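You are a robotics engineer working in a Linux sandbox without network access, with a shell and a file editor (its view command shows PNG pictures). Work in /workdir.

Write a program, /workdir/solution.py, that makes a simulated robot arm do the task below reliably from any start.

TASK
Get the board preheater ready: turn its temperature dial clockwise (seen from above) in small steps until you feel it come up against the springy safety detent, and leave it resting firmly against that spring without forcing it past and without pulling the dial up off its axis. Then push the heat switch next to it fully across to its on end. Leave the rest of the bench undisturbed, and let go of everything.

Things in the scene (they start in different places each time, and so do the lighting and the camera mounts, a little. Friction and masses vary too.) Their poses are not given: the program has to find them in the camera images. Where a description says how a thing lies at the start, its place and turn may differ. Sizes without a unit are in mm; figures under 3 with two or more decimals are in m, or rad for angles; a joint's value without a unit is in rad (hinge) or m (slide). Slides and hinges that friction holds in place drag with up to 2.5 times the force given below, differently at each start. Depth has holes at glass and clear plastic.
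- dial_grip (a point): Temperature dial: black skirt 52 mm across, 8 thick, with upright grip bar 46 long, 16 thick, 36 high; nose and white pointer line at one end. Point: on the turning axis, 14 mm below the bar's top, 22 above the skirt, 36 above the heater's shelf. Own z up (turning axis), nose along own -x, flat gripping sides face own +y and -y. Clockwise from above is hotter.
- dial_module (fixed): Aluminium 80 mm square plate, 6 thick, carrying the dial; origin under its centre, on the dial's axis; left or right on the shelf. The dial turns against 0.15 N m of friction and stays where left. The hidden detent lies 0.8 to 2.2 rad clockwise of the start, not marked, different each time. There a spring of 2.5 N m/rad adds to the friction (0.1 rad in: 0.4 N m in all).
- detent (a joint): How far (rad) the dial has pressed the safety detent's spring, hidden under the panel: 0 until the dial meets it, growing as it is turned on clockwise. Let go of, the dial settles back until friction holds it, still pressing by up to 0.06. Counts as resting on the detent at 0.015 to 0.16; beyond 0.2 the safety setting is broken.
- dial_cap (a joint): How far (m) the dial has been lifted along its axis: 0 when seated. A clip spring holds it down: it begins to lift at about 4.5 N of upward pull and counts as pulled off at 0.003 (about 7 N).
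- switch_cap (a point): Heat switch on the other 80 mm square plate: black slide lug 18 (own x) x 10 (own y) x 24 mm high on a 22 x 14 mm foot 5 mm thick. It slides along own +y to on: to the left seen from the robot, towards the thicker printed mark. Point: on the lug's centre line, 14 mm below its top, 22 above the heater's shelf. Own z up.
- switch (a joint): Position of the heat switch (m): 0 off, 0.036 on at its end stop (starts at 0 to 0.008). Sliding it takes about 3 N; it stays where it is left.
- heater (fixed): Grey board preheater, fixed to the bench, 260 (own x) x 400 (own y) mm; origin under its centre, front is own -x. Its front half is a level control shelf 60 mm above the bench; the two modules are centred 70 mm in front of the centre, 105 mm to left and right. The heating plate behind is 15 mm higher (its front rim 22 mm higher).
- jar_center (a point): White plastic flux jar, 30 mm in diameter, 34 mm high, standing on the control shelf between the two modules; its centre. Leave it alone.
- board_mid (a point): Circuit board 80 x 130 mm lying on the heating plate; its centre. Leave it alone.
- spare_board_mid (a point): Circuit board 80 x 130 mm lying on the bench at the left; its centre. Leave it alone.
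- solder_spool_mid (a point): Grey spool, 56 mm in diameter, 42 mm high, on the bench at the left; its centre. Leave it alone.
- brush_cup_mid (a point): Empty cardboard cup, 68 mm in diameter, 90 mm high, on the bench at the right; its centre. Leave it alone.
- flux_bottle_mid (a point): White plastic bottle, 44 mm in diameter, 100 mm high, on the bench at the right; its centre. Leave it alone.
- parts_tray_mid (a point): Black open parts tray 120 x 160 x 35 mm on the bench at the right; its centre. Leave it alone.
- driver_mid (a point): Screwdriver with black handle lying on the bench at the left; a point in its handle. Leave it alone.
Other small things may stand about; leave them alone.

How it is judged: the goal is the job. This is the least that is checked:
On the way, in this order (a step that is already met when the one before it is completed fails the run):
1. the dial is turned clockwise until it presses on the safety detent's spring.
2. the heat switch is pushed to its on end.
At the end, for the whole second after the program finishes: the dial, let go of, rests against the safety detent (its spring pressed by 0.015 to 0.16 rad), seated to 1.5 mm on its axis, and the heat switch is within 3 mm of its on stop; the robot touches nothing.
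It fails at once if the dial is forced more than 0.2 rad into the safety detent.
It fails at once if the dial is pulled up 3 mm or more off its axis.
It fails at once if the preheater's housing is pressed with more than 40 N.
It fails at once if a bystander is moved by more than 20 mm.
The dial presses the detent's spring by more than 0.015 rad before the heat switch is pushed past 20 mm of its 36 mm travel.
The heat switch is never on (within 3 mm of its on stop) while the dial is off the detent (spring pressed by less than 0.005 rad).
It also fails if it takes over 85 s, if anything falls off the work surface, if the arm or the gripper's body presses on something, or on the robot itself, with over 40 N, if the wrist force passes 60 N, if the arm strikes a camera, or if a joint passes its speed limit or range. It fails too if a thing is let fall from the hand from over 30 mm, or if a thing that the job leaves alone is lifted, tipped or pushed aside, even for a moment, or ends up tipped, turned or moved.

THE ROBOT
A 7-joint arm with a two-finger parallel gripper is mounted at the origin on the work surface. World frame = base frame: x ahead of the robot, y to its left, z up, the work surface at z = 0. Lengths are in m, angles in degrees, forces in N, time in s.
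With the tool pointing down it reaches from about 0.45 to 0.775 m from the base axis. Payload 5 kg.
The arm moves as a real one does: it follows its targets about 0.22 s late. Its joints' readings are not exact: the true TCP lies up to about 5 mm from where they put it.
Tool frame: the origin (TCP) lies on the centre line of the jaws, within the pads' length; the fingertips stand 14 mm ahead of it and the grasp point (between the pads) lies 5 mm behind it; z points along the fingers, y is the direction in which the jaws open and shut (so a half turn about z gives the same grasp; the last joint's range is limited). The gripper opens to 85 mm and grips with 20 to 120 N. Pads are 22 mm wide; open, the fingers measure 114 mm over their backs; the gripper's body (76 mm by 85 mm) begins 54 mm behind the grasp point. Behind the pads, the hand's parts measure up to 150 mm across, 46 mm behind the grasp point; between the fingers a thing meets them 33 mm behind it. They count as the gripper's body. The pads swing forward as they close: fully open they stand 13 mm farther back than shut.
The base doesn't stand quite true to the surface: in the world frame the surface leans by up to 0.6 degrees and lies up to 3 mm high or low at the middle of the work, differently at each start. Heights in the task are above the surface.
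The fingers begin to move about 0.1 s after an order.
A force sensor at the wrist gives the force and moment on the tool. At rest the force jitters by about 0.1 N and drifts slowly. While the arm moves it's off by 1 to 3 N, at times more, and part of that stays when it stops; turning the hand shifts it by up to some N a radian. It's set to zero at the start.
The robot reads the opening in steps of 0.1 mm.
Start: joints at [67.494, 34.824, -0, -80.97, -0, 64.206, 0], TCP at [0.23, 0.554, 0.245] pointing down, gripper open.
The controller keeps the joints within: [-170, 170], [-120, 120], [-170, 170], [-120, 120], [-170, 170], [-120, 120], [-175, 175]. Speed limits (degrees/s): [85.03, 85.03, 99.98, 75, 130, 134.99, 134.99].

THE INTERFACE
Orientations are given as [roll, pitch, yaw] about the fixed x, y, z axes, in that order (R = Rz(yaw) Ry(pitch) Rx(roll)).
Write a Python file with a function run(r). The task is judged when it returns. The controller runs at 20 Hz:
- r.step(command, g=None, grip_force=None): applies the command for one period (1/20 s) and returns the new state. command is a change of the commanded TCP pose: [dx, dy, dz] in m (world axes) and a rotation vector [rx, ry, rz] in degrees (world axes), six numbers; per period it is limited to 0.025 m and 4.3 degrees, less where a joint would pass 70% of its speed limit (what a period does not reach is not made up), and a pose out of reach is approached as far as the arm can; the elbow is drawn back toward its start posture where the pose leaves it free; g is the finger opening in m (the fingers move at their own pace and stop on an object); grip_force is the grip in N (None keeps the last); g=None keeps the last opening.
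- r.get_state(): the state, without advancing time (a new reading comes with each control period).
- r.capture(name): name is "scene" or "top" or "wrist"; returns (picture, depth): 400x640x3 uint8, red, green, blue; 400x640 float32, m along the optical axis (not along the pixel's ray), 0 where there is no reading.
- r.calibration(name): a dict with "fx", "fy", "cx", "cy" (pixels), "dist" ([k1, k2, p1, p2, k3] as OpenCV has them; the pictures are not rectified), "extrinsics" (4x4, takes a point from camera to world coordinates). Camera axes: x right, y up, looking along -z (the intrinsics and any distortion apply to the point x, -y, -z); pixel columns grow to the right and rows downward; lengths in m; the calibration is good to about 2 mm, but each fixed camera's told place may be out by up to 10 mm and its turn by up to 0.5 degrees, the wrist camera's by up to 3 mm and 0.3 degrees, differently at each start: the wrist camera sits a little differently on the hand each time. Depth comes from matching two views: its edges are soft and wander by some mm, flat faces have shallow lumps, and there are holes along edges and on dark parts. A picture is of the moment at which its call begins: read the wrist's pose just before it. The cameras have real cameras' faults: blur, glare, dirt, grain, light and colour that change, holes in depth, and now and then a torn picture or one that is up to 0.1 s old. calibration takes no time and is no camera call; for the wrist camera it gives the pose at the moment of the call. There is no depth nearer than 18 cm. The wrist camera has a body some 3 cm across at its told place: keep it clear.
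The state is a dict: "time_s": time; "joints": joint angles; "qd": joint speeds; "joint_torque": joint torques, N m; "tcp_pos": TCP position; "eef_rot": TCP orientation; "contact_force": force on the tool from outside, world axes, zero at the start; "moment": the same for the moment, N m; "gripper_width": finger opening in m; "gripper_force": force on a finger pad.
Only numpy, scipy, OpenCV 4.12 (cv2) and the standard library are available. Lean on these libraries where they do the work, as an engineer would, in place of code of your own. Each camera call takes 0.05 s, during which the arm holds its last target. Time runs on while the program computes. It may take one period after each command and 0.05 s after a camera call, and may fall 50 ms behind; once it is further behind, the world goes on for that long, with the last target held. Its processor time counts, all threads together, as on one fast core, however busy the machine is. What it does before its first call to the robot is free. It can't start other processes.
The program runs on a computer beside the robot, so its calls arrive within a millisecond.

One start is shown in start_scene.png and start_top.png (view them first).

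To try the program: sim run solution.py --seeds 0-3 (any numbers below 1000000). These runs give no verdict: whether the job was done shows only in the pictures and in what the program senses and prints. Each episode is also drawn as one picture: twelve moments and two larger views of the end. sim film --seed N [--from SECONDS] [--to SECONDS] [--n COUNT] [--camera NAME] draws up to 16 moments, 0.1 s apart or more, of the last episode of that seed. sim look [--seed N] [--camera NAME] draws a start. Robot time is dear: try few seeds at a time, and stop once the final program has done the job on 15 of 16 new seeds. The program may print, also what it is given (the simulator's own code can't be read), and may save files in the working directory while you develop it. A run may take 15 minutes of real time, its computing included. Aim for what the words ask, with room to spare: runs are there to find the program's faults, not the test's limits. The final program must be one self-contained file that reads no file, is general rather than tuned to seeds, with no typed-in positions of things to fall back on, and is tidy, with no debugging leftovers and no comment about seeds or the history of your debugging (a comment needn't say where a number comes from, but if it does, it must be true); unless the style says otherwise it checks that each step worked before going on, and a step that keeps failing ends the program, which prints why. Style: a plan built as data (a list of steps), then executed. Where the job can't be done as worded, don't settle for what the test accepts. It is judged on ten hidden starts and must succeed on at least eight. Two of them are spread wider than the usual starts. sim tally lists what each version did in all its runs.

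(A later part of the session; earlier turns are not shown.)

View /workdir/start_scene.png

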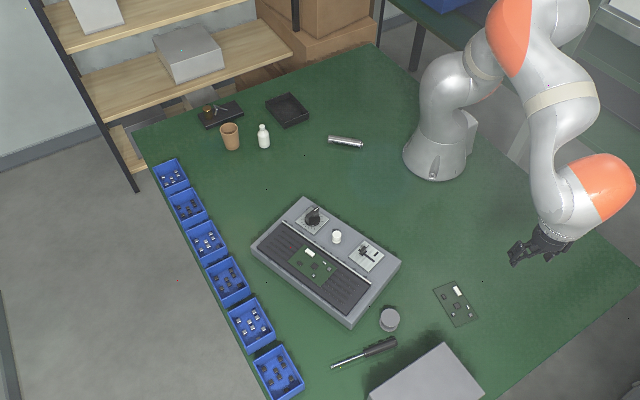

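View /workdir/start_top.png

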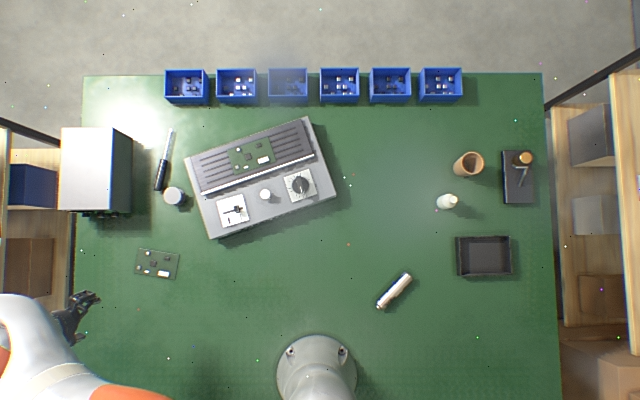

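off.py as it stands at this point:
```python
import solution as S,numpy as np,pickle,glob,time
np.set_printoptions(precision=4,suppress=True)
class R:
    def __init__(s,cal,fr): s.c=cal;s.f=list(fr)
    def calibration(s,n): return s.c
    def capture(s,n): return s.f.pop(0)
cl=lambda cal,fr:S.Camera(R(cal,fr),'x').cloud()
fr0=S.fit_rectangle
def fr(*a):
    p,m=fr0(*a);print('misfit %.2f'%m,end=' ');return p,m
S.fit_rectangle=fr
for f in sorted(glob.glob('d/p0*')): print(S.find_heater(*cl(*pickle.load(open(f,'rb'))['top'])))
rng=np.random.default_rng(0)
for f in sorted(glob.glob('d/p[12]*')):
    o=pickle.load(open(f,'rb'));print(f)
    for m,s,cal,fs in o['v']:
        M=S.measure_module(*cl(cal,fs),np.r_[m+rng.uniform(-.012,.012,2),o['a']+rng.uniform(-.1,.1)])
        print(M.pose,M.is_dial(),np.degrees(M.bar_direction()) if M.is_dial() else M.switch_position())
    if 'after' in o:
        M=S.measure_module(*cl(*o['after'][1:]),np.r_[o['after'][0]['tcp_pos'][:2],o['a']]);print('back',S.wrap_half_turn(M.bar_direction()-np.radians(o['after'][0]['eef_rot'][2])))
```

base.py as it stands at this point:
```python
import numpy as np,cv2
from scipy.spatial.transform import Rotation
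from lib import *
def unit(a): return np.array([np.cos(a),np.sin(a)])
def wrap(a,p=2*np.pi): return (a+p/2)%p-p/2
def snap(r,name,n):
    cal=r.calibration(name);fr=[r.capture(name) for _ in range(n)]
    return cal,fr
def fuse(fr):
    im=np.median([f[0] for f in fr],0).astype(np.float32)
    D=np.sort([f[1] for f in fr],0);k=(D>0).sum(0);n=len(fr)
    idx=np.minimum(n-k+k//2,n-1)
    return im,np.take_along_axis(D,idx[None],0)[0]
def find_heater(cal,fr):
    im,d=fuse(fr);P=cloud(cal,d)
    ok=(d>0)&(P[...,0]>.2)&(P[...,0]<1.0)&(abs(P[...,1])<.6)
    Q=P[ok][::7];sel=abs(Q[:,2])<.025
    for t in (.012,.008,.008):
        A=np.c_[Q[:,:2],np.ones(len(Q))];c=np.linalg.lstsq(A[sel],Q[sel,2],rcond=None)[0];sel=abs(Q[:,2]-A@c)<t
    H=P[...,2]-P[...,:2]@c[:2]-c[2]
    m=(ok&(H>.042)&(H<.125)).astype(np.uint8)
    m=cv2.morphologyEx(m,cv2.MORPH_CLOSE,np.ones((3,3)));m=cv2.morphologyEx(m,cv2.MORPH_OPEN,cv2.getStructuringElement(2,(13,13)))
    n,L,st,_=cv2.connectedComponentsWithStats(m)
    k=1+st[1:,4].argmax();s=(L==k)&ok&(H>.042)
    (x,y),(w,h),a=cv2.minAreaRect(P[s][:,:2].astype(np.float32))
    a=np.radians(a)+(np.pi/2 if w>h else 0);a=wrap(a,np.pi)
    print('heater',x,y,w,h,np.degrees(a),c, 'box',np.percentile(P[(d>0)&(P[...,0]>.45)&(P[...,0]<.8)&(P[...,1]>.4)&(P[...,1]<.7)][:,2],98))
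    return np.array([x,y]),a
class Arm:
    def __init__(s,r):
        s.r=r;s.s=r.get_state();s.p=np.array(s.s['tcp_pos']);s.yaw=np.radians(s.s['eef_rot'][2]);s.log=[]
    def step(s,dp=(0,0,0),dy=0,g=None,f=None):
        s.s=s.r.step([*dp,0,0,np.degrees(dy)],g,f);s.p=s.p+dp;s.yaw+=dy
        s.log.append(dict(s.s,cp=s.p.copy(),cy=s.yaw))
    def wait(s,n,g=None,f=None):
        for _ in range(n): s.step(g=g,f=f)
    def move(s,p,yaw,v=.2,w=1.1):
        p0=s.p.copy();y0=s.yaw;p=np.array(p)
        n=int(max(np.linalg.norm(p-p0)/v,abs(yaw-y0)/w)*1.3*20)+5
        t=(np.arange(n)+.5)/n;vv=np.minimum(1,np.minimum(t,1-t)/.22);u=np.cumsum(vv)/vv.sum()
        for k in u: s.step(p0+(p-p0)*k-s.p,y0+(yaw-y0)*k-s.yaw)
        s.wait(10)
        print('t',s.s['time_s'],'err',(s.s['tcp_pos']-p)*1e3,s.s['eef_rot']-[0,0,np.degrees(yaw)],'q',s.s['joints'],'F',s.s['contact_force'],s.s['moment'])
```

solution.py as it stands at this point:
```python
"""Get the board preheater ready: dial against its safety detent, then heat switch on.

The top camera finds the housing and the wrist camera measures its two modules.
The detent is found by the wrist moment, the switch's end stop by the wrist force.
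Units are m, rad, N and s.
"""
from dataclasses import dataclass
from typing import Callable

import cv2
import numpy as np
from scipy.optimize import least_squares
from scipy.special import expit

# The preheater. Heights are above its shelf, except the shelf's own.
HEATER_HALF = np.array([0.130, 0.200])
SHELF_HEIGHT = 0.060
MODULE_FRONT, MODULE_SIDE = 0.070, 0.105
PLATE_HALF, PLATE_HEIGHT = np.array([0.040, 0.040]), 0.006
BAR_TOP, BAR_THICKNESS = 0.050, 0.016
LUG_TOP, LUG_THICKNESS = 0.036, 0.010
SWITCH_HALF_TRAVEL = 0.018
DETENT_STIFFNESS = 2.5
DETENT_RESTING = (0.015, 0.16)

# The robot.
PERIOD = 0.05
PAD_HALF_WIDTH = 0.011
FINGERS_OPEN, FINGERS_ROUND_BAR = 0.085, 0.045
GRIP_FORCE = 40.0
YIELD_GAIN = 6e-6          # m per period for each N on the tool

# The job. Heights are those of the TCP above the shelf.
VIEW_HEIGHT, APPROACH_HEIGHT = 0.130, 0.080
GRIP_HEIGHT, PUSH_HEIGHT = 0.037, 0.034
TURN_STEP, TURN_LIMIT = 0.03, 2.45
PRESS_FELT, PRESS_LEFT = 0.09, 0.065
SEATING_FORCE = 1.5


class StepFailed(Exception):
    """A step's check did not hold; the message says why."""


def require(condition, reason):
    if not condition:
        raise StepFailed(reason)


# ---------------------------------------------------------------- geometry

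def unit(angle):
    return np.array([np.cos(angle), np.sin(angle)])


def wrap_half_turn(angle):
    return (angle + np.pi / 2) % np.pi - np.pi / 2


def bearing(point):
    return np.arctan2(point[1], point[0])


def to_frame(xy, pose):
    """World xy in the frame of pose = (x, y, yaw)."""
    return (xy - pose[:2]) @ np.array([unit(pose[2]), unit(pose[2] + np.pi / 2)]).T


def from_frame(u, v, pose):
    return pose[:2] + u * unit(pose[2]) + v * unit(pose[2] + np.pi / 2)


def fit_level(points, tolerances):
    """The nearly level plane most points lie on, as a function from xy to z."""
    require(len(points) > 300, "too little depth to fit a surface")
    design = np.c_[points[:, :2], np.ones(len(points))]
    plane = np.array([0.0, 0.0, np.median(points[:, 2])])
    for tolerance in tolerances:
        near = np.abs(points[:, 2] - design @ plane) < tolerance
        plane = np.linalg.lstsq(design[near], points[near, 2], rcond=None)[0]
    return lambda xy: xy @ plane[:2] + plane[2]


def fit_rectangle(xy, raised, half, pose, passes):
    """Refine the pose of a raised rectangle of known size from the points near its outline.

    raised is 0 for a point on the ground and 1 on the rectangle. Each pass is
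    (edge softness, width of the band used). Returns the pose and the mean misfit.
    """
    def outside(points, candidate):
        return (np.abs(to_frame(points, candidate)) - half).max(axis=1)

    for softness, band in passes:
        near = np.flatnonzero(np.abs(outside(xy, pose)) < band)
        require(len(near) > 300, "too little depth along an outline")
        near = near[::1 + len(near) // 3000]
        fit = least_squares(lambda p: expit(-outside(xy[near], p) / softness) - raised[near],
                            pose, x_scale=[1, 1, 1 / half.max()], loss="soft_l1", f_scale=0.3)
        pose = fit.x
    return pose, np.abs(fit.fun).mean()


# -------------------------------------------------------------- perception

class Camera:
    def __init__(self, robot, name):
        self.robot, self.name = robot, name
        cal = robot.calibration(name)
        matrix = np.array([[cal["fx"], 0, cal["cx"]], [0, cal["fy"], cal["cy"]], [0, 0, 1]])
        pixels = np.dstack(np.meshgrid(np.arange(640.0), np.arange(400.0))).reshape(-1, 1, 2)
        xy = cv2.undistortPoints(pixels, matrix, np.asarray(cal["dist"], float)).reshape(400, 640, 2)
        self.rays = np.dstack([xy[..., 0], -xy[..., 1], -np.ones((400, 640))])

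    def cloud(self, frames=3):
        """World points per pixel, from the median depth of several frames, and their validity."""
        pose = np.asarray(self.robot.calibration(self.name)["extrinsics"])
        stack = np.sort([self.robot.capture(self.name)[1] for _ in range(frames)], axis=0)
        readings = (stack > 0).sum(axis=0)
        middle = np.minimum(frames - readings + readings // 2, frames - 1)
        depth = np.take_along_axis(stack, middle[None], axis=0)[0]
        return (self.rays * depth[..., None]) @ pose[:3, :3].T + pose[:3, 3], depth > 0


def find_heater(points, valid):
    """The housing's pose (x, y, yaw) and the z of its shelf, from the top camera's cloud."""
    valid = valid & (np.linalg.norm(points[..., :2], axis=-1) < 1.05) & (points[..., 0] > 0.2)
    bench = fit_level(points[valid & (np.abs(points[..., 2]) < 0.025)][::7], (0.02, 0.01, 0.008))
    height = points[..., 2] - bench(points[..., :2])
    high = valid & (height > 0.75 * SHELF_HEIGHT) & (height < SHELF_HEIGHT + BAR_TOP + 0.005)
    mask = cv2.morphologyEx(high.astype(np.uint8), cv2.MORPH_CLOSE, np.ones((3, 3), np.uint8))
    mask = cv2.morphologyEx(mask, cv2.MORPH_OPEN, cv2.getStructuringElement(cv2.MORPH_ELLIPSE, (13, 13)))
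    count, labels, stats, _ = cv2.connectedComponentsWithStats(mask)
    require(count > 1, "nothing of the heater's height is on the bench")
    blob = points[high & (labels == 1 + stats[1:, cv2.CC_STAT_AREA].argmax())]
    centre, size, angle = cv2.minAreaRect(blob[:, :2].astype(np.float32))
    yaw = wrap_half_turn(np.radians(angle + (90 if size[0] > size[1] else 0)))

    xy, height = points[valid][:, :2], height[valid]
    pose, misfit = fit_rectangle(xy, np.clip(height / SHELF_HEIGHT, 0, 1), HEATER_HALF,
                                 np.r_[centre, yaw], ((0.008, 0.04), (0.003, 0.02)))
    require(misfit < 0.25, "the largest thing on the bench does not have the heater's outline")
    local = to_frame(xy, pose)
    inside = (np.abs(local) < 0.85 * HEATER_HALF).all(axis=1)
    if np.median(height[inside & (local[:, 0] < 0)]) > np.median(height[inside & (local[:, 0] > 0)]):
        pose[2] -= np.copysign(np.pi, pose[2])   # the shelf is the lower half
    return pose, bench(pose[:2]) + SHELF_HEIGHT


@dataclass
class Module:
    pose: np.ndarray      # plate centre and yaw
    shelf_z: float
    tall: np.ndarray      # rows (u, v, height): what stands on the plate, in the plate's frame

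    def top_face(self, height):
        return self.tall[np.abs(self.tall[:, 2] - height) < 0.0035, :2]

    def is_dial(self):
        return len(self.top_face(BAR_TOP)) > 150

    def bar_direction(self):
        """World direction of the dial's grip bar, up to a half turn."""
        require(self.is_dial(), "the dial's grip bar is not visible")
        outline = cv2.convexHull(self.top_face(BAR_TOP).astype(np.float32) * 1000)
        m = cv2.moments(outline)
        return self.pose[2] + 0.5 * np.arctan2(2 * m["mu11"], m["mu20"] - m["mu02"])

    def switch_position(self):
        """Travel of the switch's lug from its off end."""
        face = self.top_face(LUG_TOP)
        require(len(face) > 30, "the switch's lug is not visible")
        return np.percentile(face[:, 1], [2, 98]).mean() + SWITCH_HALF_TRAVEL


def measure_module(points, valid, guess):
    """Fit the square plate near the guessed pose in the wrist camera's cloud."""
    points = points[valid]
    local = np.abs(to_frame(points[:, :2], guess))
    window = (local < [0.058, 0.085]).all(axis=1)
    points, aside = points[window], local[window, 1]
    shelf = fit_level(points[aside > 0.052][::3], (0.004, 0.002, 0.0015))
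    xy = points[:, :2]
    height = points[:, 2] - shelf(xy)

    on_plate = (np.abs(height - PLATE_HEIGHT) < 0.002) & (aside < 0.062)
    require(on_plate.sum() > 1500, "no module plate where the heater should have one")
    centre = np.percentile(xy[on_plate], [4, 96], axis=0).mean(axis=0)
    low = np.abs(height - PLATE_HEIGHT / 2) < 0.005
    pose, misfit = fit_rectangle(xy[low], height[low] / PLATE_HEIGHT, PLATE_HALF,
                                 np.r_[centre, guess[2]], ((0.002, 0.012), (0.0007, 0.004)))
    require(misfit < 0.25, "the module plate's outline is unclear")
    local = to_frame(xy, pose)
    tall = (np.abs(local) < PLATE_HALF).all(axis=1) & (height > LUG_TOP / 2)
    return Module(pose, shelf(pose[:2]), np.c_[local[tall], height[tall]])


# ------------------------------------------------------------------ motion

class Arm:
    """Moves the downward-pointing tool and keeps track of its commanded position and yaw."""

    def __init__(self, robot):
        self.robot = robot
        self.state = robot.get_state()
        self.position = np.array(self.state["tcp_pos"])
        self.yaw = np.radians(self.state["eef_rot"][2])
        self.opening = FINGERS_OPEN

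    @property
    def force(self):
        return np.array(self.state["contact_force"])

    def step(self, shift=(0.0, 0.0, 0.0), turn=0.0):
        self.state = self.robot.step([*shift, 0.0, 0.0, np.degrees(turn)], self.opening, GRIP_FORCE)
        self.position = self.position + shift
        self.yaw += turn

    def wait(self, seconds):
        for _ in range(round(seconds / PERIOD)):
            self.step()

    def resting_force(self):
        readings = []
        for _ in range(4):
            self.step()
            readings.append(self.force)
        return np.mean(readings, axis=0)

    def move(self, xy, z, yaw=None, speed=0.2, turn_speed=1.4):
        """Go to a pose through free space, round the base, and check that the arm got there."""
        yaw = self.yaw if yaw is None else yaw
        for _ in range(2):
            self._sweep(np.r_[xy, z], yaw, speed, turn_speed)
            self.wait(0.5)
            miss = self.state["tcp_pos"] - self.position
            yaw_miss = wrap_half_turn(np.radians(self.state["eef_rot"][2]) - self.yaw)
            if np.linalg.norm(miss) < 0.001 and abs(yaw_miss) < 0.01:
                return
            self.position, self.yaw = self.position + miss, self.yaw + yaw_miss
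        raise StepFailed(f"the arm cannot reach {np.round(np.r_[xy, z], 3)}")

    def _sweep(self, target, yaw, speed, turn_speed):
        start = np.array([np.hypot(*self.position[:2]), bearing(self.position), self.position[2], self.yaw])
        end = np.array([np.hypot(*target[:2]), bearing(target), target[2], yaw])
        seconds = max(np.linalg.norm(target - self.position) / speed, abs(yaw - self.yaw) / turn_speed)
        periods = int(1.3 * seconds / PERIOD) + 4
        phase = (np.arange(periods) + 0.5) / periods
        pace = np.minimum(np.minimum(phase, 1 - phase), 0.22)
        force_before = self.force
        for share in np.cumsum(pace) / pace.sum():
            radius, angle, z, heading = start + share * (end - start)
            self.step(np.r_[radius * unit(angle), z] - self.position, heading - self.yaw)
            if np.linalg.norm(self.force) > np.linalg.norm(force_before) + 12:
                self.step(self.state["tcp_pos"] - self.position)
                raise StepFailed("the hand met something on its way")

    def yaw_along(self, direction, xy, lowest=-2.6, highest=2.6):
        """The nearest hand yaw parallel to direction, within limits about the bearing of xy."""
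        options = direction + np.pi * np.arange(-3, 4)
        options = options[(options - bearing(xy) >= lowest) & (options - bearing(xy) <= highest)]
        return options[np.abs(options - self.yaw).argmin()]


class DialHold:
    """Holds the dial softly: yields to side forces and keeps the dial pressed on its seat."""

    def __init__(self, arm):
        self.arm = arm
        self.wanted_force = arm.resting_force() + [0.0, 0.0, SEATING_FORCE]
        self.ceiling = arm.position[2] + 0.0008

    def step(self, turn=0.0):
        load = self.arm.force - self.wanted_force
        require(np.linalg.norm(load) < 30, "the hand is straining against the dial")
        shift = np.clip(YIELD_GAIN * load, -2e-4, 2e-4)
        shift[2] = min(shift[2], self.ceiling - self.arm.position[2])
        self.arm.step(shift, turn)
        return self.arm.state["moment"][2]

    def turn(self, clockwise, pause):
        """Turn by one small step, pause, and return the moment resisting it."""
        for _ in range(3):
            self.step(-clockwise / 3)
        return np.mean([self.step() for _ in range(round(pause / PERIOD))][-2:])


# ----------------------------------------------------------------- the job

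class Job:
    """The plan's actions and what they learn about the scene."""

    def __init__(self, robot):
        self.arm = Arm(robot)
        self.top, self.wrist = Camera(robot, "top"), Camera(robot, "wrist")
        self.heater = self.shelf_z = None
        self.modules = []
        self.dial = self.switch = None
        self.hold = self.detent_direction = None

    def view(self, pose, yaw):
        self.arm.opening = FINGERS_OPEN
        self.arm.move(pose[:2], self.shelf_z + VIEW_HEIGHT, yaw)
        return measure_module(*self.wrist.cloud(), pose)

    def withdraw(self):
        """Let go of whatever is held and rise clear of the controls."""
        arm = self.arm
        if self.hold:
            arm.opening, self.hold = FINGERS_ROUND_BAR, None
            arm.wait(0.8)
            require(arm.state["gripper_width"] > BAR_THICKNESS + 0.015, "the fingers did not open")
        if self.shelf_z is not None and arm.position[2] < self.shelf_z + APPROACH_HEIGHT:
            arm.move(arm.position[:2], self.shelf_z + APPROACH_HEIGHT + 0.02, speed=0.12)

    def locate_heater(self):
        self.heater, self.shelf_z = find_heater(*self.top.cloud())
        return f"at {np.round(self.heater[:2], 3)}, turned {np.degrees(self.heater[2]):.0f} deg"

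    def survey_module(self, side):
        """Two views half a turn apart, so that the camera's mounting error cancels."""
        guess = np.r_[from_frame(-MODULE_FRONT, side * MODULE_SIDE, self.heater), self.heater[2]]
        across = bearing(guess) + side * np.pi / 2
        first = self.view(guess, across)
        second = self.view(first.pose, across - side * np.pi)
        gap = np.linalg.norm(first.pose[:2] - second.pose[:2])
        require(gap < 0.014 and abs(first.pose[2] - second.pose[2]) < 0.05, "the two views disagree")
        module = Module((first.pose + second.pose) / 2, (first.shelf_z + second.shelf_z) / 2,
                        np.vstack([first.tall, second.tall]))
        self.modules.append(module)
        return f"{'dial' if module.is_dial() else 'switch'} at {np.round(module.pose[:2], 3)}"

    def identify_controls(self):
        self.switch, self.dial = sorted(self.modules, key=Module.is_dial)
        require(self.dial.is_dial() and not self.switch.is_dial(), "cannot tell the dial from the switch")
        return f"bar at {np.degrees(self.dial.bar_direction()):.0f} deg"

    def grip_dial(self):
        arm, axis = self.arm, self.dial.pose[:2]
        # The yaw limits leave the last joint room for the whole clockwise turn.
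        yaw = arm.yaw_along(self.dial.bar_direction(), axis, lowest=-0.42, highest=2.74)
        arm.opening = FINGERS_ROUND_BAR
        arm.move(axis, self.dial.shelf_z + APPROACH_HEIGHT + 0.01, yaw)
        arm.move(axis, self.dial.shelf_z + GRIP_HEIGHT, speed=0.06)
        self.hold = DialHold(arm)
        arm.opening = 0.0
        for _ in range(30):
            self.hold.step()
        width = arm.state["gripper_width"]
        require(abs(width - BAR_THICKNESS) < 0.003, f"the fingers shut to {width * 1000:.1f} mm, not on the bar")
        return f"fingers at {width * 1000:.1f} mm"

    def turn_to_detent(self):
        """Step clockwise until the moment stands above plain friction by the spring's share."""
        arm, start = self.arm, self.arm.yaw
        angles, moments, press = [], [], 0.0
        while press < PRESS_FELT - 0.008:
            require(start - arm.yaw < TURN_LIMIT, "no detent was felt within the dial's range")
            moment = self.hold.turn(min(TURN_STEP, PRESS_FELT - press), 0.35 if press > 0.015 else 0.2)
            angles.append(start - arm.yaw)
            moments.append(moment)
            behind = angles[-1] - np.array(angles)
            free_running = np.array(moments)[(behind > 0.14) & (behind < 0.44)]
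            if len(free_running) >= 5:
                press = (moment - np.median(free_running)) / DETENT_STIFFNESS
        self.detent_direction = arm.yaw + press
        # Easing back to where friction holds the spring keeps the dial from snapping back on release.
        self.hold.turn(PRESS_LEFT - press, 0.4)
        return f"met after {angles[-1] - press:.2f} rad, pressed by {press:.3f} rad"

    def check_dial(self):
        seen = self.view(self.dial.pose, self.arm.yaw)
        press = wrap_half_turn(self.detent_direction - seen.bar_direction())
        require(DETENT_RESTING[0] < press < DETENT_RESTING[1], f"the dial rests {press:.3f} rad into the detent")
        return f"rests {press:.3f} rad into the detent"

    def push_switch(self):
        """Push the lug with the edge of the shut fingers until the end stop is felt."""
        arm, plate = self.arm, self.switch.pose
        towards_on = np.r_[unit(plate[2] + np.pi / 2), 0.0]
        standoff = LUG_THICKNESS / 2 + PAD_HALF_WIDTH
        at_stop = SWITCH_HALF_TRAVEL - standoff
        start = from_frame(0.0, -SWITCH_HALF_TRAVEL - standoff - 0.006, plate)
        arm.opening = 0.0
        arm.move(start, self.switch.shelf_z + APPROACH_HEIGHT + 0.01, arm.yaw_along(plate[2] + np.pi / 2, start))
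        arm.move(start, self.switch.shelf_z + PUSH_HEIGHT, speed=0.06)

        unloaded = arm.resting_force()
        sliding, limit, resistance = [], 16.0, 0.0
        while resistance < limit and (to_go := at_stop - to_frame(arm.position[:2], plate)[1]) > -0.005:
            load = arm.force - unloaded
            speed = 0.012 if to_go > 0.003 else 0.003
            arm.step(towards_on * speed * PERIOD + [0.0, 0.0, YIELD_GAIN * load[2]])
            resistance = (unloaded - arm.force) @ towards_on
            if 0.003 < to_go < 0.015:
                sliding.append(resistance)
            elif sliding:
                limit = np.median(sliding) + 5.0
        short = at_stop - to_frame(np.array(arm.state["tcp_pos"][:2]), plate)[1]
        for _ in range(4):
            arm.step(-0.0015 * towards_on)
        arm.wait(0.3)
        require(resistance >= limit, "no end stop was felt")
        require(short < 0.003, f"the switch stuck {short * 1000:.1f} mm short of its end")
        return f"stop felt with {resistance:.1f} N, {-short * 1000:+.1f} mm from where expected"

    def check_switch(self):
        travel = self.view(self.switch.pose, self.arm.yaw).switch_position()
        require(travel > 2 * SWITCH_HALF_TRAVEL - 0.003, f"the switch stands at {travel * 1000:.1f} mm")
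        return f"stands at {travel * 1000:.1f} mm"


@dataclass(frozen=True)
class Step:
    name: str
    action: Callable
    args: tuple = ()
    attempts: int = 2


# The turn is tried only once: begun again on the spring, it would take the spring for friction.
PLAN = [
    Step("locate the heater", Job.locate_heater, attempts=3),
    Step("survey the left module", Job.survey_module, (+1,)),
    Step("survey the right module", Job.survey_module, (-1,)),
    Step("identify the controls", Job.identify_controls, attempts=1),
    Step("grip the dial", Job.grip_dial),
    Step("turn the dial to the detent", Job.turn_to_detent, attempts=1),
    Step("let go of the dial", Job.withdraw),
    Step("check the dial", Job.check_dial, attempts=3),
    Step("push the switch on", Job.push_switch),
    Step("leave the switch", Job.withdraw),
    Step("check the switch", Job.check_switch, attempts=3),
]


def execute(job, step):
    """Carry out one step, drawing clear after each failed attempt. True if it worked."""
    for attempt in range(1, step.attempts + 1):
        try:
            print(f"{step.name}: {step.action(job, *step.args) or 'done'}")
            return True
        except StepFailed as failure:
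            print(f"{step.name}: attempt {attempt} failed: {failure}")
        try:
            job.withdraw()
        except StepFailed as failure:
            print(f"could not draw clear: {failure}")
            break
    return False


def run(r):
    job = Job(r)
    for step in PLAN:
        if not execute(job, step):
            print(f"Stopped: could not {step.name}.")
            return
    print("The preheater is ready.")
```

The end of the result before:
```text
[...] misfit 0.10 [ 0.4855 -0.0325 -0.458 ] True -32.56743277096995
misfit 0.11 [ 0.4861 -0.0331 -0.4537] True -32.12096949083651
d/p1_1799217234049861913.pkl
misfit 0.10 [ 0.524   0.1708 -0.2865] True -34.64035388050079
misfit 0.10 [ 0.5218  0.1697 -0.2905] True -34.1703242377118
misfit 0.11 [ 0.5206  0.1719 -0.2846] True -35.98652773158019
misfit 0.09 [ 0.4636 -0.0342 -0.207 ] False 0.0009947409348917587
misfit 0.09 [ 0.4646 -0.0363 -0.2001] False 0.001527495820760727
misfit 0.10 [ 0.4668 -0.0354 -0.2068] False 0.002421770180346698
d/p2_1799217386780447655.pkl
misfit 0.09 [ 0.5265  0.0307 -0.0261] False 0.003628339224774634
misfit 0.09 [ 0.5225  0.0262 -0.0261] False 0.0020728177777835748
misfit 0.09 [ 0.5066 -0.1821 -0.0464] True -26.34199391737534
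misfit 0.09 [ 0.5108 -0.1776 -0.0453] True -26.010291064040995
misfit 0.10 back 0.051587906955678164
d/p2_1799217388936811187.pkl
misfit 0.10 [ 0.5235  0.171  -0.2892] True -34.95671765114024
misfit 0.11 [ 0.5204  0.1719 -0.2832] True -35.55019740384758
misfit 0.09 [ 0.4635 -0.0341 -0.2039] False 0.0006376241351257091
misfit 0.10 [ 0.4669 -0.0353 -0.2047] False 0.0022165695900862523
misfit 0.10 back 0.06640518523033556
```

```bash
cd /workdir; python3 - <<'E'
s=open('solution.py').read()
a=s.index("        outline = cv2.convexHull");b=s.index("\n    def switch_position")
s=s[:a]+'''        spread = np.cov(self.top_face(BAR_TOP).T)
        return self.pose[2] + 0.5 * np.arctan2(2 * spread[0, 1], spread[0, 0] - spread[1, 1])
'''+s[b:]
open('solution.py','w').write(s)
E
python3 off.py | grep -E "True|back"; sim run solution.py --seeds 10-13
```

```text
misfit 0.10 [ 0.5065 -0.182  -0.0459] True -25.47714834179937
misfit 0.09 [ 0.5111 -0.1817 -0.0472] True -25.004224524489334
misfit 0.09 [ 0.5108 -0.1776 -0.0485] True -25.30488196419787
misfit 0.10 [ 0.4857 -0.0321 -0.4573] True -32.61269236226719
misfit 0.10 [ 0.4855 -0.0325 -0.458 ] True -32.815882168059964
misfit 0.11 [ 0.4861 -0.0331 -0.4537] True -31.85541096277484
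misfit 0.10 [ 0.524   0.1708 -0.2865] True -34.27813796438977
misfit 0.10 [ 0.5218  0.1697 -0.2905] True -34.39459973776797
misfit 0.11 [ 0.5206  0.1719 -0.2846] True -34.77035036646559
misfit 0.09 [ 0.5066 -0.1821 -0.0464] True -25.477579659033797
misfit 0.09 [ 0.5108 -0.1776 -0.0453] True -25.564445009417422
misfit 0.10 back 0.04409284415474857
misfit 0.10 [ 0.5235  0.171  -0.2892] True -34.39189225535769
misfit 0.11 [ 0.5204  0.1719 -0.2832] True -34.89818081911345
misfit 0.10 back 0.06710535462667533
seed 10: ran (61.0 s, 0.05 s of it while the program computed)
  peaks (forces smoothed over 0.04 s; joint_speed as a share of its limit): {'wrist_N': 11.97, 'joint_speed': 0.51}
  printed:
    locate the heater: at [ 0.604 -0.049], turned -10 deg
    survey the left module: switch at [0.556 0.063]
    survey the right module: dial at [ 0.521 -0.14 ]
    identify the controls: bar at -13 deg
    grip the dial: fingers at 15.4 mm
    turn the dial to the detent: met after 1.98 rad, pressed by 0.086 rad
    let go of the dial: done
    check the dial: rests 0.046 rad into the detent
    push the switch on: stop felt with 10.7 N, +0.5 mm from where expected
    leave the switch: done
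    check the switch: stands at 35.0 mm
    The preheater is ready.
seed 11: ran (50.28 s, 0.07 s of it while the program computed)
  peaks (forces smoothed over 0.04 s; joint_speed as a share of its limit): {'wrist_N': 10.69, 'joint_speed': 0.51}
  printed:
    locate the heater: at [ 0.533 -0.044], turned -39 deg
    survey the left module: dial at [0.559 0.082]
    survey the right module: switch at [ 0.427 -0.084]
    identify the controls: bar at -72 deg
    grip the dial: fingers at 15.4 mm
    turn the dial to the detent: met after 1.01 rad, pressed by 0.088 rad
    let go of the dial: done
    check the dial: rests 0.057 rad into the detent
    push the switch on: stop felt with 8.5 N, +0.2 mm from where expected
    leave the switch: done
    check the switch: stands at 37.0 mm
    The preheater is ready.
seed 12: ran (58.48 s, 0.07 s of it while the program computed)
  peaks (forces smoothed over 0.04 s; joint_speed as a share of its limit): {'wrist_N': 11.74, 'joint_speed': 0.51}
  printed:
    locate the heater: at [0.592 0.159], turned 7 deg
    survey the left module: switch at [0.512 0.246]
    survey the right module: dial at [0.539 0.041]
    identify the controls: bar at -16 deg
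    grip the dial: fingers at 15.2 mm
    turn the dial to the detent: met after 1.84 rad, pressed by 0.082 rad
    let go of the dial: done
    check the dial: rests 0.054 rad into the detent
    push the switch on: stop felt with 10.5 N, +0.4 mm from where expected
    leave the switch: done
    check the switch: stands at 35.5 mm
    The preheater is ready.
seed 13: ran (59.61 s, 0.06 s of it while the program computed)
  peaks (forces smoothed over 0.04 s; joint_speed as a share of its limit): {'wrist_N': 12.29, 'joint_speed': 0.51}
  printed:
    locate the heater: at [0.626 0.045], turned 11 deg
    survey the left module: switch at [0.529 0.13 ]
    survey the right module: dial at [ 0.574 -0.076]
    identify the controls: bar at -1 deg
    grip the dial: fingers at 15.2 mm
    turn the dial to the detent: met after 1.90 rad, pressed by 0.082 rad
    let go of the dial: done
    check the dial: rests 0.046 rad into the detent
    push the switch on: stop felt with 11.5 N, +0.4 mm from where expected
    leave the switch: done
    check the switch: stands at 35.2 mm
    The preheater is ready.
seed 10 drawn, picture: /workdir/pics/film_13_10.png
seed 11 drawn, picture: /workdir/pics/film_13_11.png
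seed 12 drawn, picture: /workdir/pics/film_13_12.png
seed 13 drawn, picture: /workdir/pics/film_13_13.png
4 run
```

View /workdir/pics/film_13_11.png

```bash
cd /workdir; (cat solution.py; cat <<'E'
def run(r):
    np.set_printoptions(precision=4,suppress=True)
    a=Arm(r);b=bearing(a.position)
    a.move(.44*unit(b),.095)
    for rad in (.42,.415,.41,.405,.39):
        a._sweep(np.r_[rad*unit(b),.095],a.yaw,.1,1);a.wait(.4)
        print(rad,np.hypot(*a.state['tcp_pos'][:2]),a.state['tcp_pos'][2],a.state['eef_rot'],a.state['joints'])
E
) > probe3.py; sim run probe3.py --seeds 11
```

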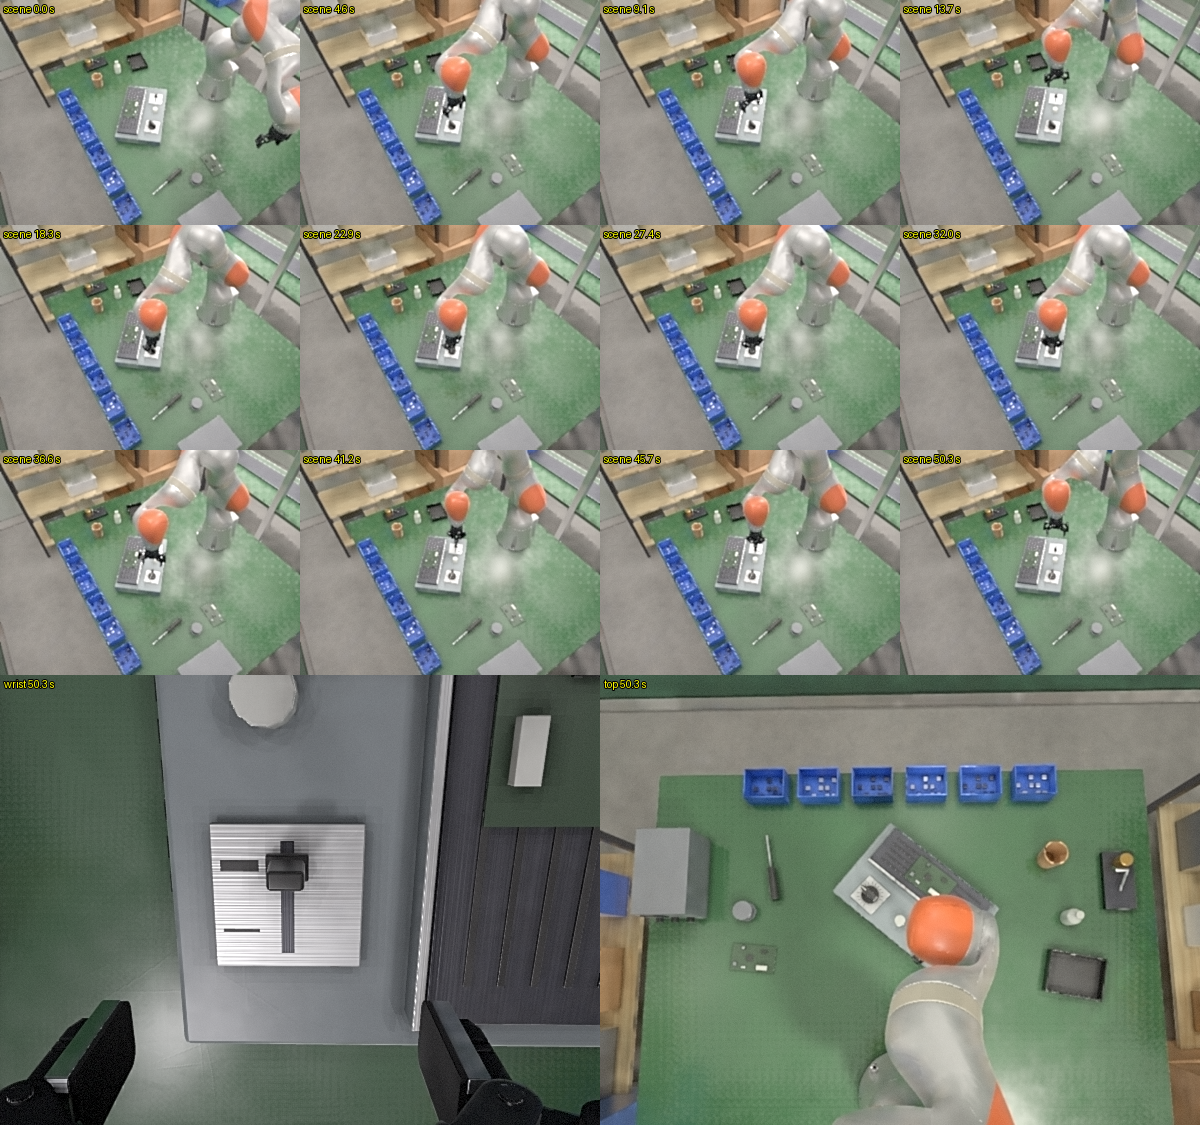

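```text
seed 11: ran (6.95 s)
  peaks (forces smoothed over 0.04 s; joint_speed as a share of its limit): {'wrist_N': 0.95, 'joint_speed': 0.38}
  printed:
    0.42 0.4202873471354391 0.0950035382368665 [180.       0.0014  67.4946] [  67.4945   30.4053   -0.     -118.3083    0.       31.2879   -0.0001]
    0.415 0.41513715564424 0.09500232076066076 [-179.9999    0.0009   67.4946] [  67.4944   29.9917    0.     -119.1454    0.0001   30.8638   -0.0002]
    0.41 0.41095465620618016 0.09526634689793975 [179.9999  -0.0736  67.4943] [  67.4943   29.5917   -0.0001 -119.88     -0.0001   30.4546   -0.    ]
    0.405 0.41014427834180783 0.09553485486659181 [-179.9999    0.0838   67.4946] [  67.4946   29.5533    0.0001 -119.8821    0.       30.6485    0.    ]
    0.39 0.407410485272355 0.09615177835995473 [-179.9999    0.6265   67.4943] [  67.4944   29.4696    0.0001 -119.882     0.0001   31.275    -0.    ]
seed 11 drawn, picture: /workdir/pics/film_14_11.png
1 run
```

```bash
cd /workdir; python3 - <<'E'
s=open('solution.py').read()
s=s.replace("from scipy.special","from scipy.spatial.transform import Rotation\nfrom scipy.special")
s=s.replace("PAD_HALF_WIDTH = 0.011\n","UPRIGHT_RADIUS = 0.416     # nearer the base, an upright hand runs the elbow into its limit\nWRIST_TO_TCP = 0.28\nPAD_HALF_WIDTH = 0.011\n")
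s=s.replace('''class Arm:
''','''def hand_orientation(position, yaw):
    """Pointing down; close to the base the hand leans so that the wrist stays within reach."""
    lean = np.clip((UPRIGHT_RADIUS - np.hypot(*position[:2])) / WRIST_TO_TCP, 0.0, 0.18)
    return (Rotation.from_rotvec(lean * np.r_[unit(bearing(position) + np.pi / 2), 0.0])
            * Rotation.from_euler("xyz", [np.pi, 0.0, yaw]))


class Arm:
''')
s=s.replace('''        self.state = self.robot.step([*shift, 0.0, 0.0, np.degrees(turn)], self.opening, GRIP_FORCE)
        self.position = self.position + shift
        self.yaw += turn
''','''        before = hand_orientation(self.position, self.yaw)
        self.position, self.yaw = self.position + shift, self.yaw + turn
        rotation = hand_orientation(self.position, self.yaw) * before.inv()
        self.state = self.robot.step([*shift, *rotation.as_rotvec(degrees=True)], self.opening, GRIP_FORCE)
''')
open('solution.py','w').write(s)
open('probe4.py','w').write(s.replace("UPRIGHT_RADIUS = 0.416","UPRIGHT_RADIUS = 0.450"))
E
sim run probe4.py --seeds 11
```

```text
seed 11: ran (50.3 s, 0.05 s of it while the program computed)
  peaks (forces smoothed over 0.04 s; joint_speed as a share of its limit): {'wrist_N': 10.61, 'joint_speed': 0.51}
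  printed:
    locate the heater: at [ 0.533 -0.045], turned -39 deg
    survey the left module: dial at [0.559 0.082]
    survey the right module: switch at [ 0.427 -0.084]
    identify the controls: bar at -71 deg
    grip the dial: fingers at 15.4 mm
    turn the dial to the detent: met after 1.01 rad, pressed by 0.088 rad
    let go of the dial: done
    check the dial: rests 0.057 rad into the detent
    push the switch on: stop felt with 8.9 N, +0.3 mm from where expected
    leave the switch: done
    check the switch: stands at 36.9 mm
    The preheater is ready.
seed 11 drawn, picture: /workdir/pics/film_15_11.png
1 run
```

```bash
cd /workdir; sim run solution.py --seeds 100-107 | grep -vE "done$|drawn|identify"
```

```text
seed 100: ran (58.37 s, 0.07 s of it while the program computed)
  peaks (forces smoothed over 0.04 s; joint_speed as a share of its limit): {'wrist_N': 10.64, 'joint_speed': 0.52}
  printed:
    locate the heater: at [0.645 0.019], turned -10 deg
    survey the left module: dial at [0.607 0.146]
    survey the right module: switch at [ 0.565 -0.062]
    grip the dial: fingers at 15.2 mm
    turn the dial to the detent: met after 1.70 rad, pressed by 0.088 rad
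    check the dial: rests 0.046 rad into the detent
    push the switch on: stop felt with 9.6 N, +0.4 mm from where expected
    check the switch: stands at 36.7 mm
    The preheater is ready.
seed 101: ran (54.52 s, 0.07 s of it while the program computed)
  peaks (forces smoothed over 0.04 s; joint_speed as a share of its limit): {'wrist_N': 13.39, 'joint_speed': 0.52}
  printed:
    locate the heater: at [0.632 0.04 ], turned -12 deg
    survey the left module: switch at [0.588 0.159]
    survey the right module: dial at [ 0.546 -0.052]
    grip the dial: fingers at 15.2 mm
    turn the dial to the detent: met after 1.39 rad, pressed by 0.095 rad
    check the dial: rests 0.059 rad into the detent
    push the switch on: stop felt with 12.3 N, +0.4 mm from where expected
    check the switch: stands at 35.1 mm
    The preheater is ready.
seed 102: ran (48.97 s, 0.07 s of it while the program computed)
  peaks (forces smoothed over 0.04 s; joint_speed as a share of its limit): {'wrist_N': 13.22, 'joint_speed': 0.51}
  printed:
    locate the heater: at [0.612 0.138], turned 26 deg
    survey the left module: switch at [0.499 0.193]
    survey the right module: dial at [0.595 0.004]
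    grip the dial: fingers at 15.4 mm
    turn the dial to the detent: met after 0.99 rad, pressed by 0.085 rad
    check the dial: rests 0.044 rad into the detent
    push the switch on: stop felt with 12.5 N, +0.4 mm from where expected
    check the switch: stands at 35.2 mm
    The preheater is ready.
seed 103: ran (52.07 s, 0.07 s of it while the program computed)
  peaks (forces smoothed over 0.04 s; joint_speed as a share of its limit): {'wrist_N': 10.91, 'joint_speed': 0.6}
  printed:
    locate the heater: at [0.521 0.083], turned 8 deg
    survey the left module: dial at [0.441 0.158]
    survey the right module: switch at [ 0.47  -0.049]
    grip the dial: fingers at 15.2 mm
    turn the dial to the detent: met after 1.25 rad, pressed by 0.087 rad
    check the dial: rests 0.044 rad into the detent
    push the switch on: stop felt with 9.4 N, +0.7 mm from where expected
    check the switch: stands at 35.1 mm
    The preheater is ready.
seed 104: ran (52.97 s, 0.07 s of it while the program computed)
  peaks (forces smoothed over 0.04 s; joint_speed as a share of its limit): {'wrist_N': 10.71, 'joint_speed': 0.51}
  printed:
    locate the heater: at [ 0.602 -0.011], turned -7 deg
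    survey the left module: dial at [0.558 0.097]
    survey the right module: switch at [ 0.533 -0.112]
    grip the dial: fingers at 15.2 mm
    turn the dial to the detent: met after 1.28 rad, pressed by 0.088 rad
    check the dial: rests 0.039 rad into the detent
    push the switch on: stop felt with 9.6 N, +0.2 mm from where expected
    check the switch: stands at 36.4 mm
    The preheater is ready.
seed 105: ran (53.96 s, 0.06 s of it while the program computed)
  peaks (forces smoothed over 0.04 s; joint_speed as a share of its limit): {'wrist_N': 11.22, 'joint_speed': 0.52}
  printed:
    locate the heater: at [0.661 0.181], turned -13 deg
    survey the left module: switch at [0.606 0.281]
    survey the right module: dial at [0.562 0.076]
    grip the dial: fingers at 15.2 mm
    turn the dial to the detent: met after 1.50 rad, pressed by 0.082 rad
    check the dial: rests 0.036 rad into the detent
    push the switch on: stop felt with 9.5 N, +0.3 mm from where expected
    check the switch: stands at 37.0 mm
    The preheater is ready.
seed 106: ran (56.7 s, 0.05 s of it while the program computed)
  peaks (forces smoothed over 0.04 s; joint_speed as a share of its limit): {'wrist_N': 12.68, 'joint_speed': 0.51}
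  printed:
    locate the heater: at [ 0.585 -0.001], turned 29 deg
    survey the left module: dial at [0.479 0.061]
    survey the right module: switch at [ 0.577 -0.126]
    grip the dial: fingers at 15.2 mm
    turn the dial to the detent: met after 1.54 rad, pressed by 0.090 rad
    check the dial: rests 0.060 rad into the detent
    push the switch on: stop felt with 11.7 N, +0.6 mm from where expected
    check the switch: stands at 35.0 mm
    The preheater is ready.
seed 107: ran (60.65 s, 0.05 s of it while the program computed)
  peaks (forces smoothed over 0.04 s; joint_speed as a share of its limit): {'wrist_N': 10.83, 'joint_speed': 0.51}
  printed:
    locate the heater: at [0.56  0.082], turned 4 deg
    survey the left module: switch at [0.487 0.189]
    survey the right module: dial at [ 0.496 -0.018]
    grip the dial: fingers at 15.4 mm
    turn the dial to the detent: met after 2.01 rad, pressed by 0.087 rad
    check the dial: rests 0.051 rad into the detent
    push the switch on: stop felt with 9.6 N, +0.4 mm from where expected
    check the switch: stands at 35.6 mm
    The preheater is ready.
8 run
```

```bash
cd /workdir; (cat solution.py; cat <<'E'
def note(job): job.y=job.arm.yaw
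def again(job):
    job.arm.move(job.dial.pose[:2],job.shelf_z+VIEW_HEIGHT,job.y)
    out=[]
    for _ in range(3): out.append(job.check_dial()); job.arm.wait(2)
    return out
PLAN.insert(8,Step('note',note));PLAN.append(Step('dial again',again))
E
) > probe5.py; sim run probe5.py --seeds 105 | grep -E "dial|seed"; sim run solution.py --seeds 108-115 | grep -vE "done$|drawn|identify"; sim tally
```

```text
seed 105: ran (64.5 s, 0.05 s of it while the program computed)
    survey the right module: dial at [0.562 0.076]
    grip the dial: fingers at 15.2 mm
    turn the dial to the detent: met after 1.50 rad, pressed by 0.083 rad
    let go of the dial: done
    check the dial: rests 0.035 rad into the detent
    dial again: ['rests 0.040 rad into the detent', 'rests 0.039 rad into the detent', 'rests 0.038 rad into the detent']
seed 105 drawn, picture: /workdir/pics/film_24_105.png
seed 108: ran (58.5 s)
  peaks (forces smoothed over 0.04 s; joint_speed as a share of its limit): {'wrist_N': 14.23, 'joint_speed': 0.51}
  printed:
    locate the heater: at [0.539 0.097], turned 11 deg
    survey the left module: switch at [0.452 0.187]
    survey the right module: dial at [ 0.493 -0.017]
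    grip the dial: fingers at 15.4 mm
    turn the dial to the detent: met after 1.83 rad, pressed by 0.088 rad
    check the dial: rests 0.060 rad into the detent
    push the switch on: stop felt with 12.8 N, +0.4 mm from where expected
    check the switch: stands at 35.4 mm
    The preheater is ready.
seed 109: ran (50.8 s, 0.05 s of it while the program computed)
  peaks (forces smoothed over 0.04 s; joint_speed as a share of its limit): {'wrist_N': 13.52, 'joint_speed': 0.52}
  printed:
    locate the heater: at [0.518 0.136], turned 6 deg
    survey the left module: dial at [0.445 0.245]
    survey the right module: switch at [0.466 0.04 ]
    grip the dial: fingers at 15.2 mm
    turn the dial to the detent: met after 1.14 rad, pressed by 0.089 rad
    check the dial: rests 0.053 rad into the detent
    push the switch on: stop felt with 11.9 N, +0.9 mm from where expected
    check the switch: stands at 37.3 mm
    The preheater is ready.
seed 110: ran (57.56 s, 0.06 s of it while the program computed)
  peaks (forces smoothed over 0.04 s; joint_speed as a share of its limit): {'wrist_N': 12.29, 'joint_speed': 0.51}
  printed:
    locate the heater: at [0.642 0.112], turned 7 deg
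    survey the left module: dial at [0.578 0.207]
    survey the right module: switch at [ 0.605 -0.005]
    grip the dial: fingers at 15.2 mm
    turn the dial to the detent: met after 1.66 rad, pressed by 0.094 rad
    check the dial: rests 0.050 rad into the detent
    push the switch on: stop felt with 11.3 N, +0.5 mm from where expected
    check the switch: stands at 36.8 mm
    The preheater is ready.
seed 111: ran (54.3 s)
  peaks (forces smoothed over 0.04 s; joint_speed as a share of its limit): {'wrist_N': 10.97, 'joint_speed': 0.52}
  printed:
    locate the heater: at [ 0.531 -0.025], turned 22 deg
    survey the left module: dial at [0.431 0.053]
    survey the right module: switch at [ 0.507 -0.142]
    grip the dial: fingers at 15.2 mm
    turn the dial to the detent: met after 1.36 rad, pressed by 0.090 rad
    check the dial: rests 0.047 rad into the detent
    push the switch on: stop felt with 9.4 N, +0.6 mm from where expected
    check the switch: stands at 35.6 mm
    The preheater is ready.
seed 112: ran (56.05 s)
  peaks (forces smoothed over 0.04 s; joint_speed as a share of its limit): {'wrist_N': 11.64, 'joint_speed': 0.51}
  printed:
    locate the heater: at [0.566 0.049], turned -10 deg
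    survey the left module: dial at [0.515 0.153]
    survey the right module: switch at [ 0.479 -0.054]
    grip the dial: fingers at 15.2 mm
    turn the dial to the detent: met after 1.56 rad, pressed by 0.089 rad
    check the dial: rests 0.050 rad into the detent
    push the switch on: stop felt with 10.2 N, +0.5 mm from where expected
    check the switch: stands at 36.4 mm
    The preheater is ready.
seed 113: ran (49.85 s, 0.05 s of it while the program computed)
  peaks (forces smoothed over 0.04 s; joint_speed as a share of its limit): {'wrist_N': 10.82, 'joint_speed': 0.51}
  printed:
    locate the heater: at [ 0.497 -0.011], turned 2 deg
    survey the left module: switch at [0.416 0.088]
    survey the right module: dial at [ 0.423 -0.124]
    grip the dial: fingers at 15.4 mm
    turn the dial to the detent: met after 1.06 rad, pressed by 0.083 rad
    check the dial: rests 0.054 rad into the detent
    push the switch on: stop felt with 8.9 N, +0.5 mm from where expected
    check the switch: stands at 35.3 mm
    The preheater is ready.
seed 114: ran (60.76 s, 0.11 s of it while the program computed)
  peaks (forces smoothed over 0.04 s; joint_speed as a share of its limit): {'wrist_N': 13.31, 'joint_speed': 0.52}
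  printed:
    locate the heater: at [ 0.572 -0.142], turned -20 deg
    survey the left module: dial at [ 0.555 -0.01 ]
    survey the right module: switch at [ 0.481 -0.211]
    grip the dial: fingers at 15.4 mm
    turn the dial to the detent: met after 1.82 rad, pressed by 0.089 rad
    check the dial: rests 0.060 rad into the detent
    push the switch on: stop felt with 11.9 N, +0.6 mm from where expected
    check the switch: stands at 36.8 mm
    The preheater is ready.
seed 115: ran (56.6 s, 0.05 s of it while the program computed)
  peaks (forces smoothed over 0.04 s; joint_speed as a share of its limit): {'wrist_N': 14.32, 'joint_speed': 0.51}
  printed:
    locate the heater: at [ 0.52  -0.076], turned -2 deg
    survey the left module: switch at [0.457 0.026]
    survey the right module: dial at [ 0.45  -0.183]
    grip the dial: fingers at 15.5 mm
    turn the dial to the detent: met after 1.58 rad, pressed by 0.089 rad
    check the dial: rests 0.058 rad into the detent
    push the switch on: stop felt with 12.9 N, +0.7 mm from where expected
    check the switch: stands at 35.3 mm
    The preheater is ready.
8 run
version 1, probe0.py: 4 runs, on seeds 4-7; peak wrist force 0 N, highest fall 0 mm, largest shift of a thing to be left alone 0 mm
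version 2, probe1.py: 3 runs, on seeds 5-7; peak wrist force 1 N, highest fall 0 mm, largest shift of a thing to be left alone 0 mm
version 3, probe2.py: 2 runs, on seeds 5-6; peak wrist force 26 N, highest fall 0 mm, largest shift of a thing to be left alone 0 mm
version 4, solution.py: 4 runs, on seeds 10-13; peak wrist force 12 N, highest fall 0 mm, largest shift of a thing to be left alone 0 mm
version 5, probe3.py: 1 runs, on seeds 11; peak wrist force 1 N, highest fall 0 mm, largest shift of a thing to be left alone 0 mm
version 6, probe4.py: 1 runs, on seeds 11; peak wrist force 11 N, highest fall 0 mm, largest shift of a thing to be left alone 0 mm
version 7, solution.py as it stands: 16 runs, on seeds 100-115; peak wrist force 14 N, highest fall 0 mm, largest shift of a thing to be left alone 0 mm
version 8, probe5.py: 1 runs, on seeds 105; peak wrist force 10 N, highest fall 0 mm, largest shift of a thing to be left alone 0 mm
```

View /workdir/pics/film_25_113.png

```bash
cd /workdir; ls pics | grep 113; mkdir -p dev; mv probe*.py base.py lib.py per.py off.py plot.py v1.py m*.png d dev/; rm -rf __pycache__; ls; grep -nE "open\(|pickle|seed" solution.py
```

```text
The path /workdir/pics/film_25_113.png does not exist. Please provide a valid path.
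```

```text
film_32_113.png
dev
pics
solution.py
start_scene.png
start_top.png
```

View /workdir/pics/film_32_113.png

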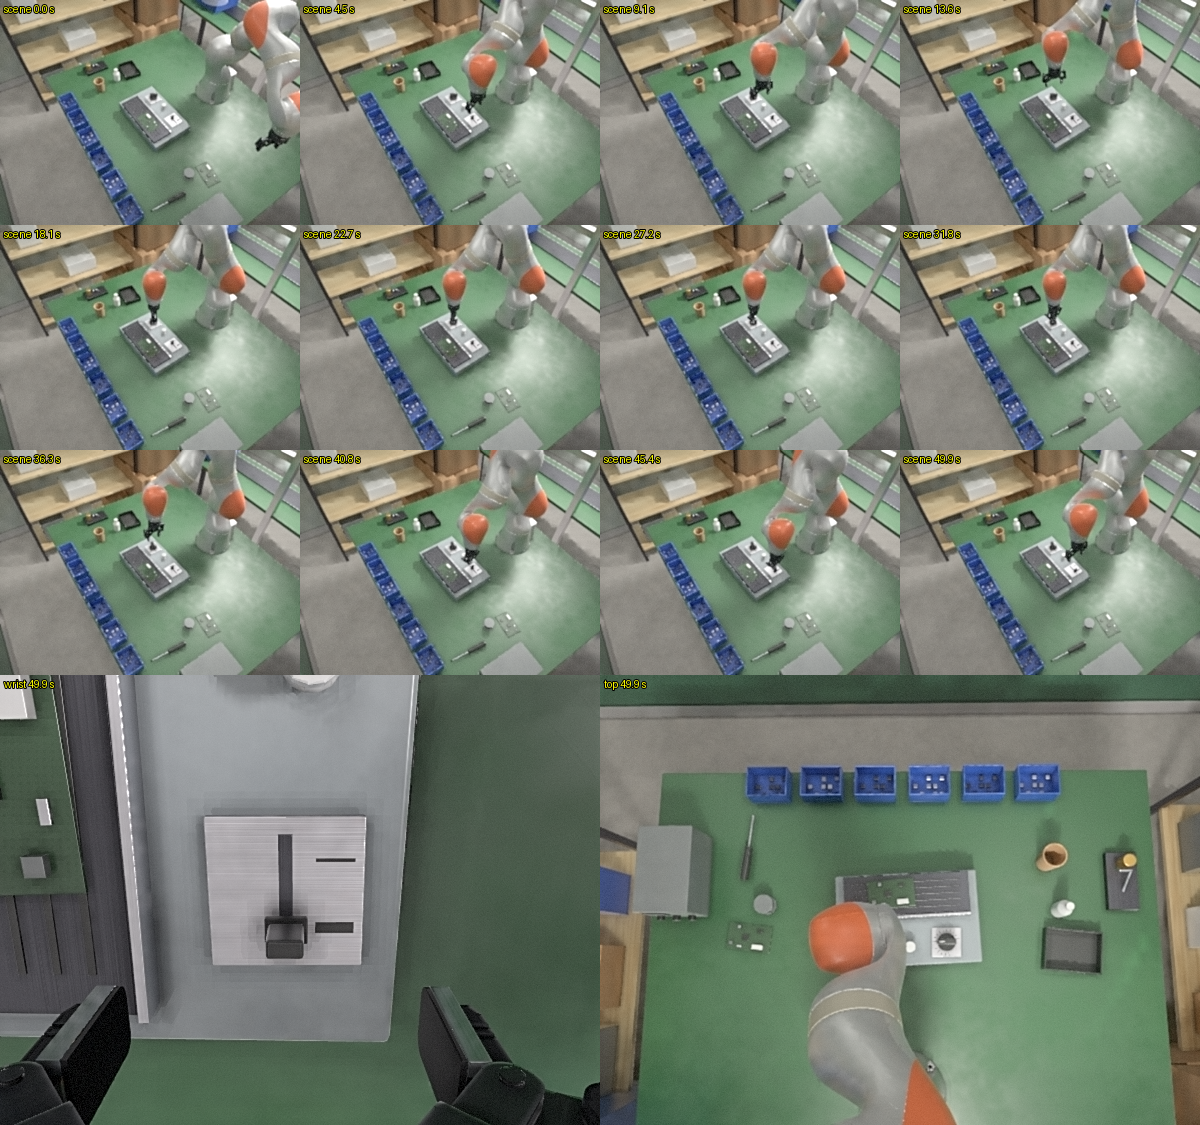

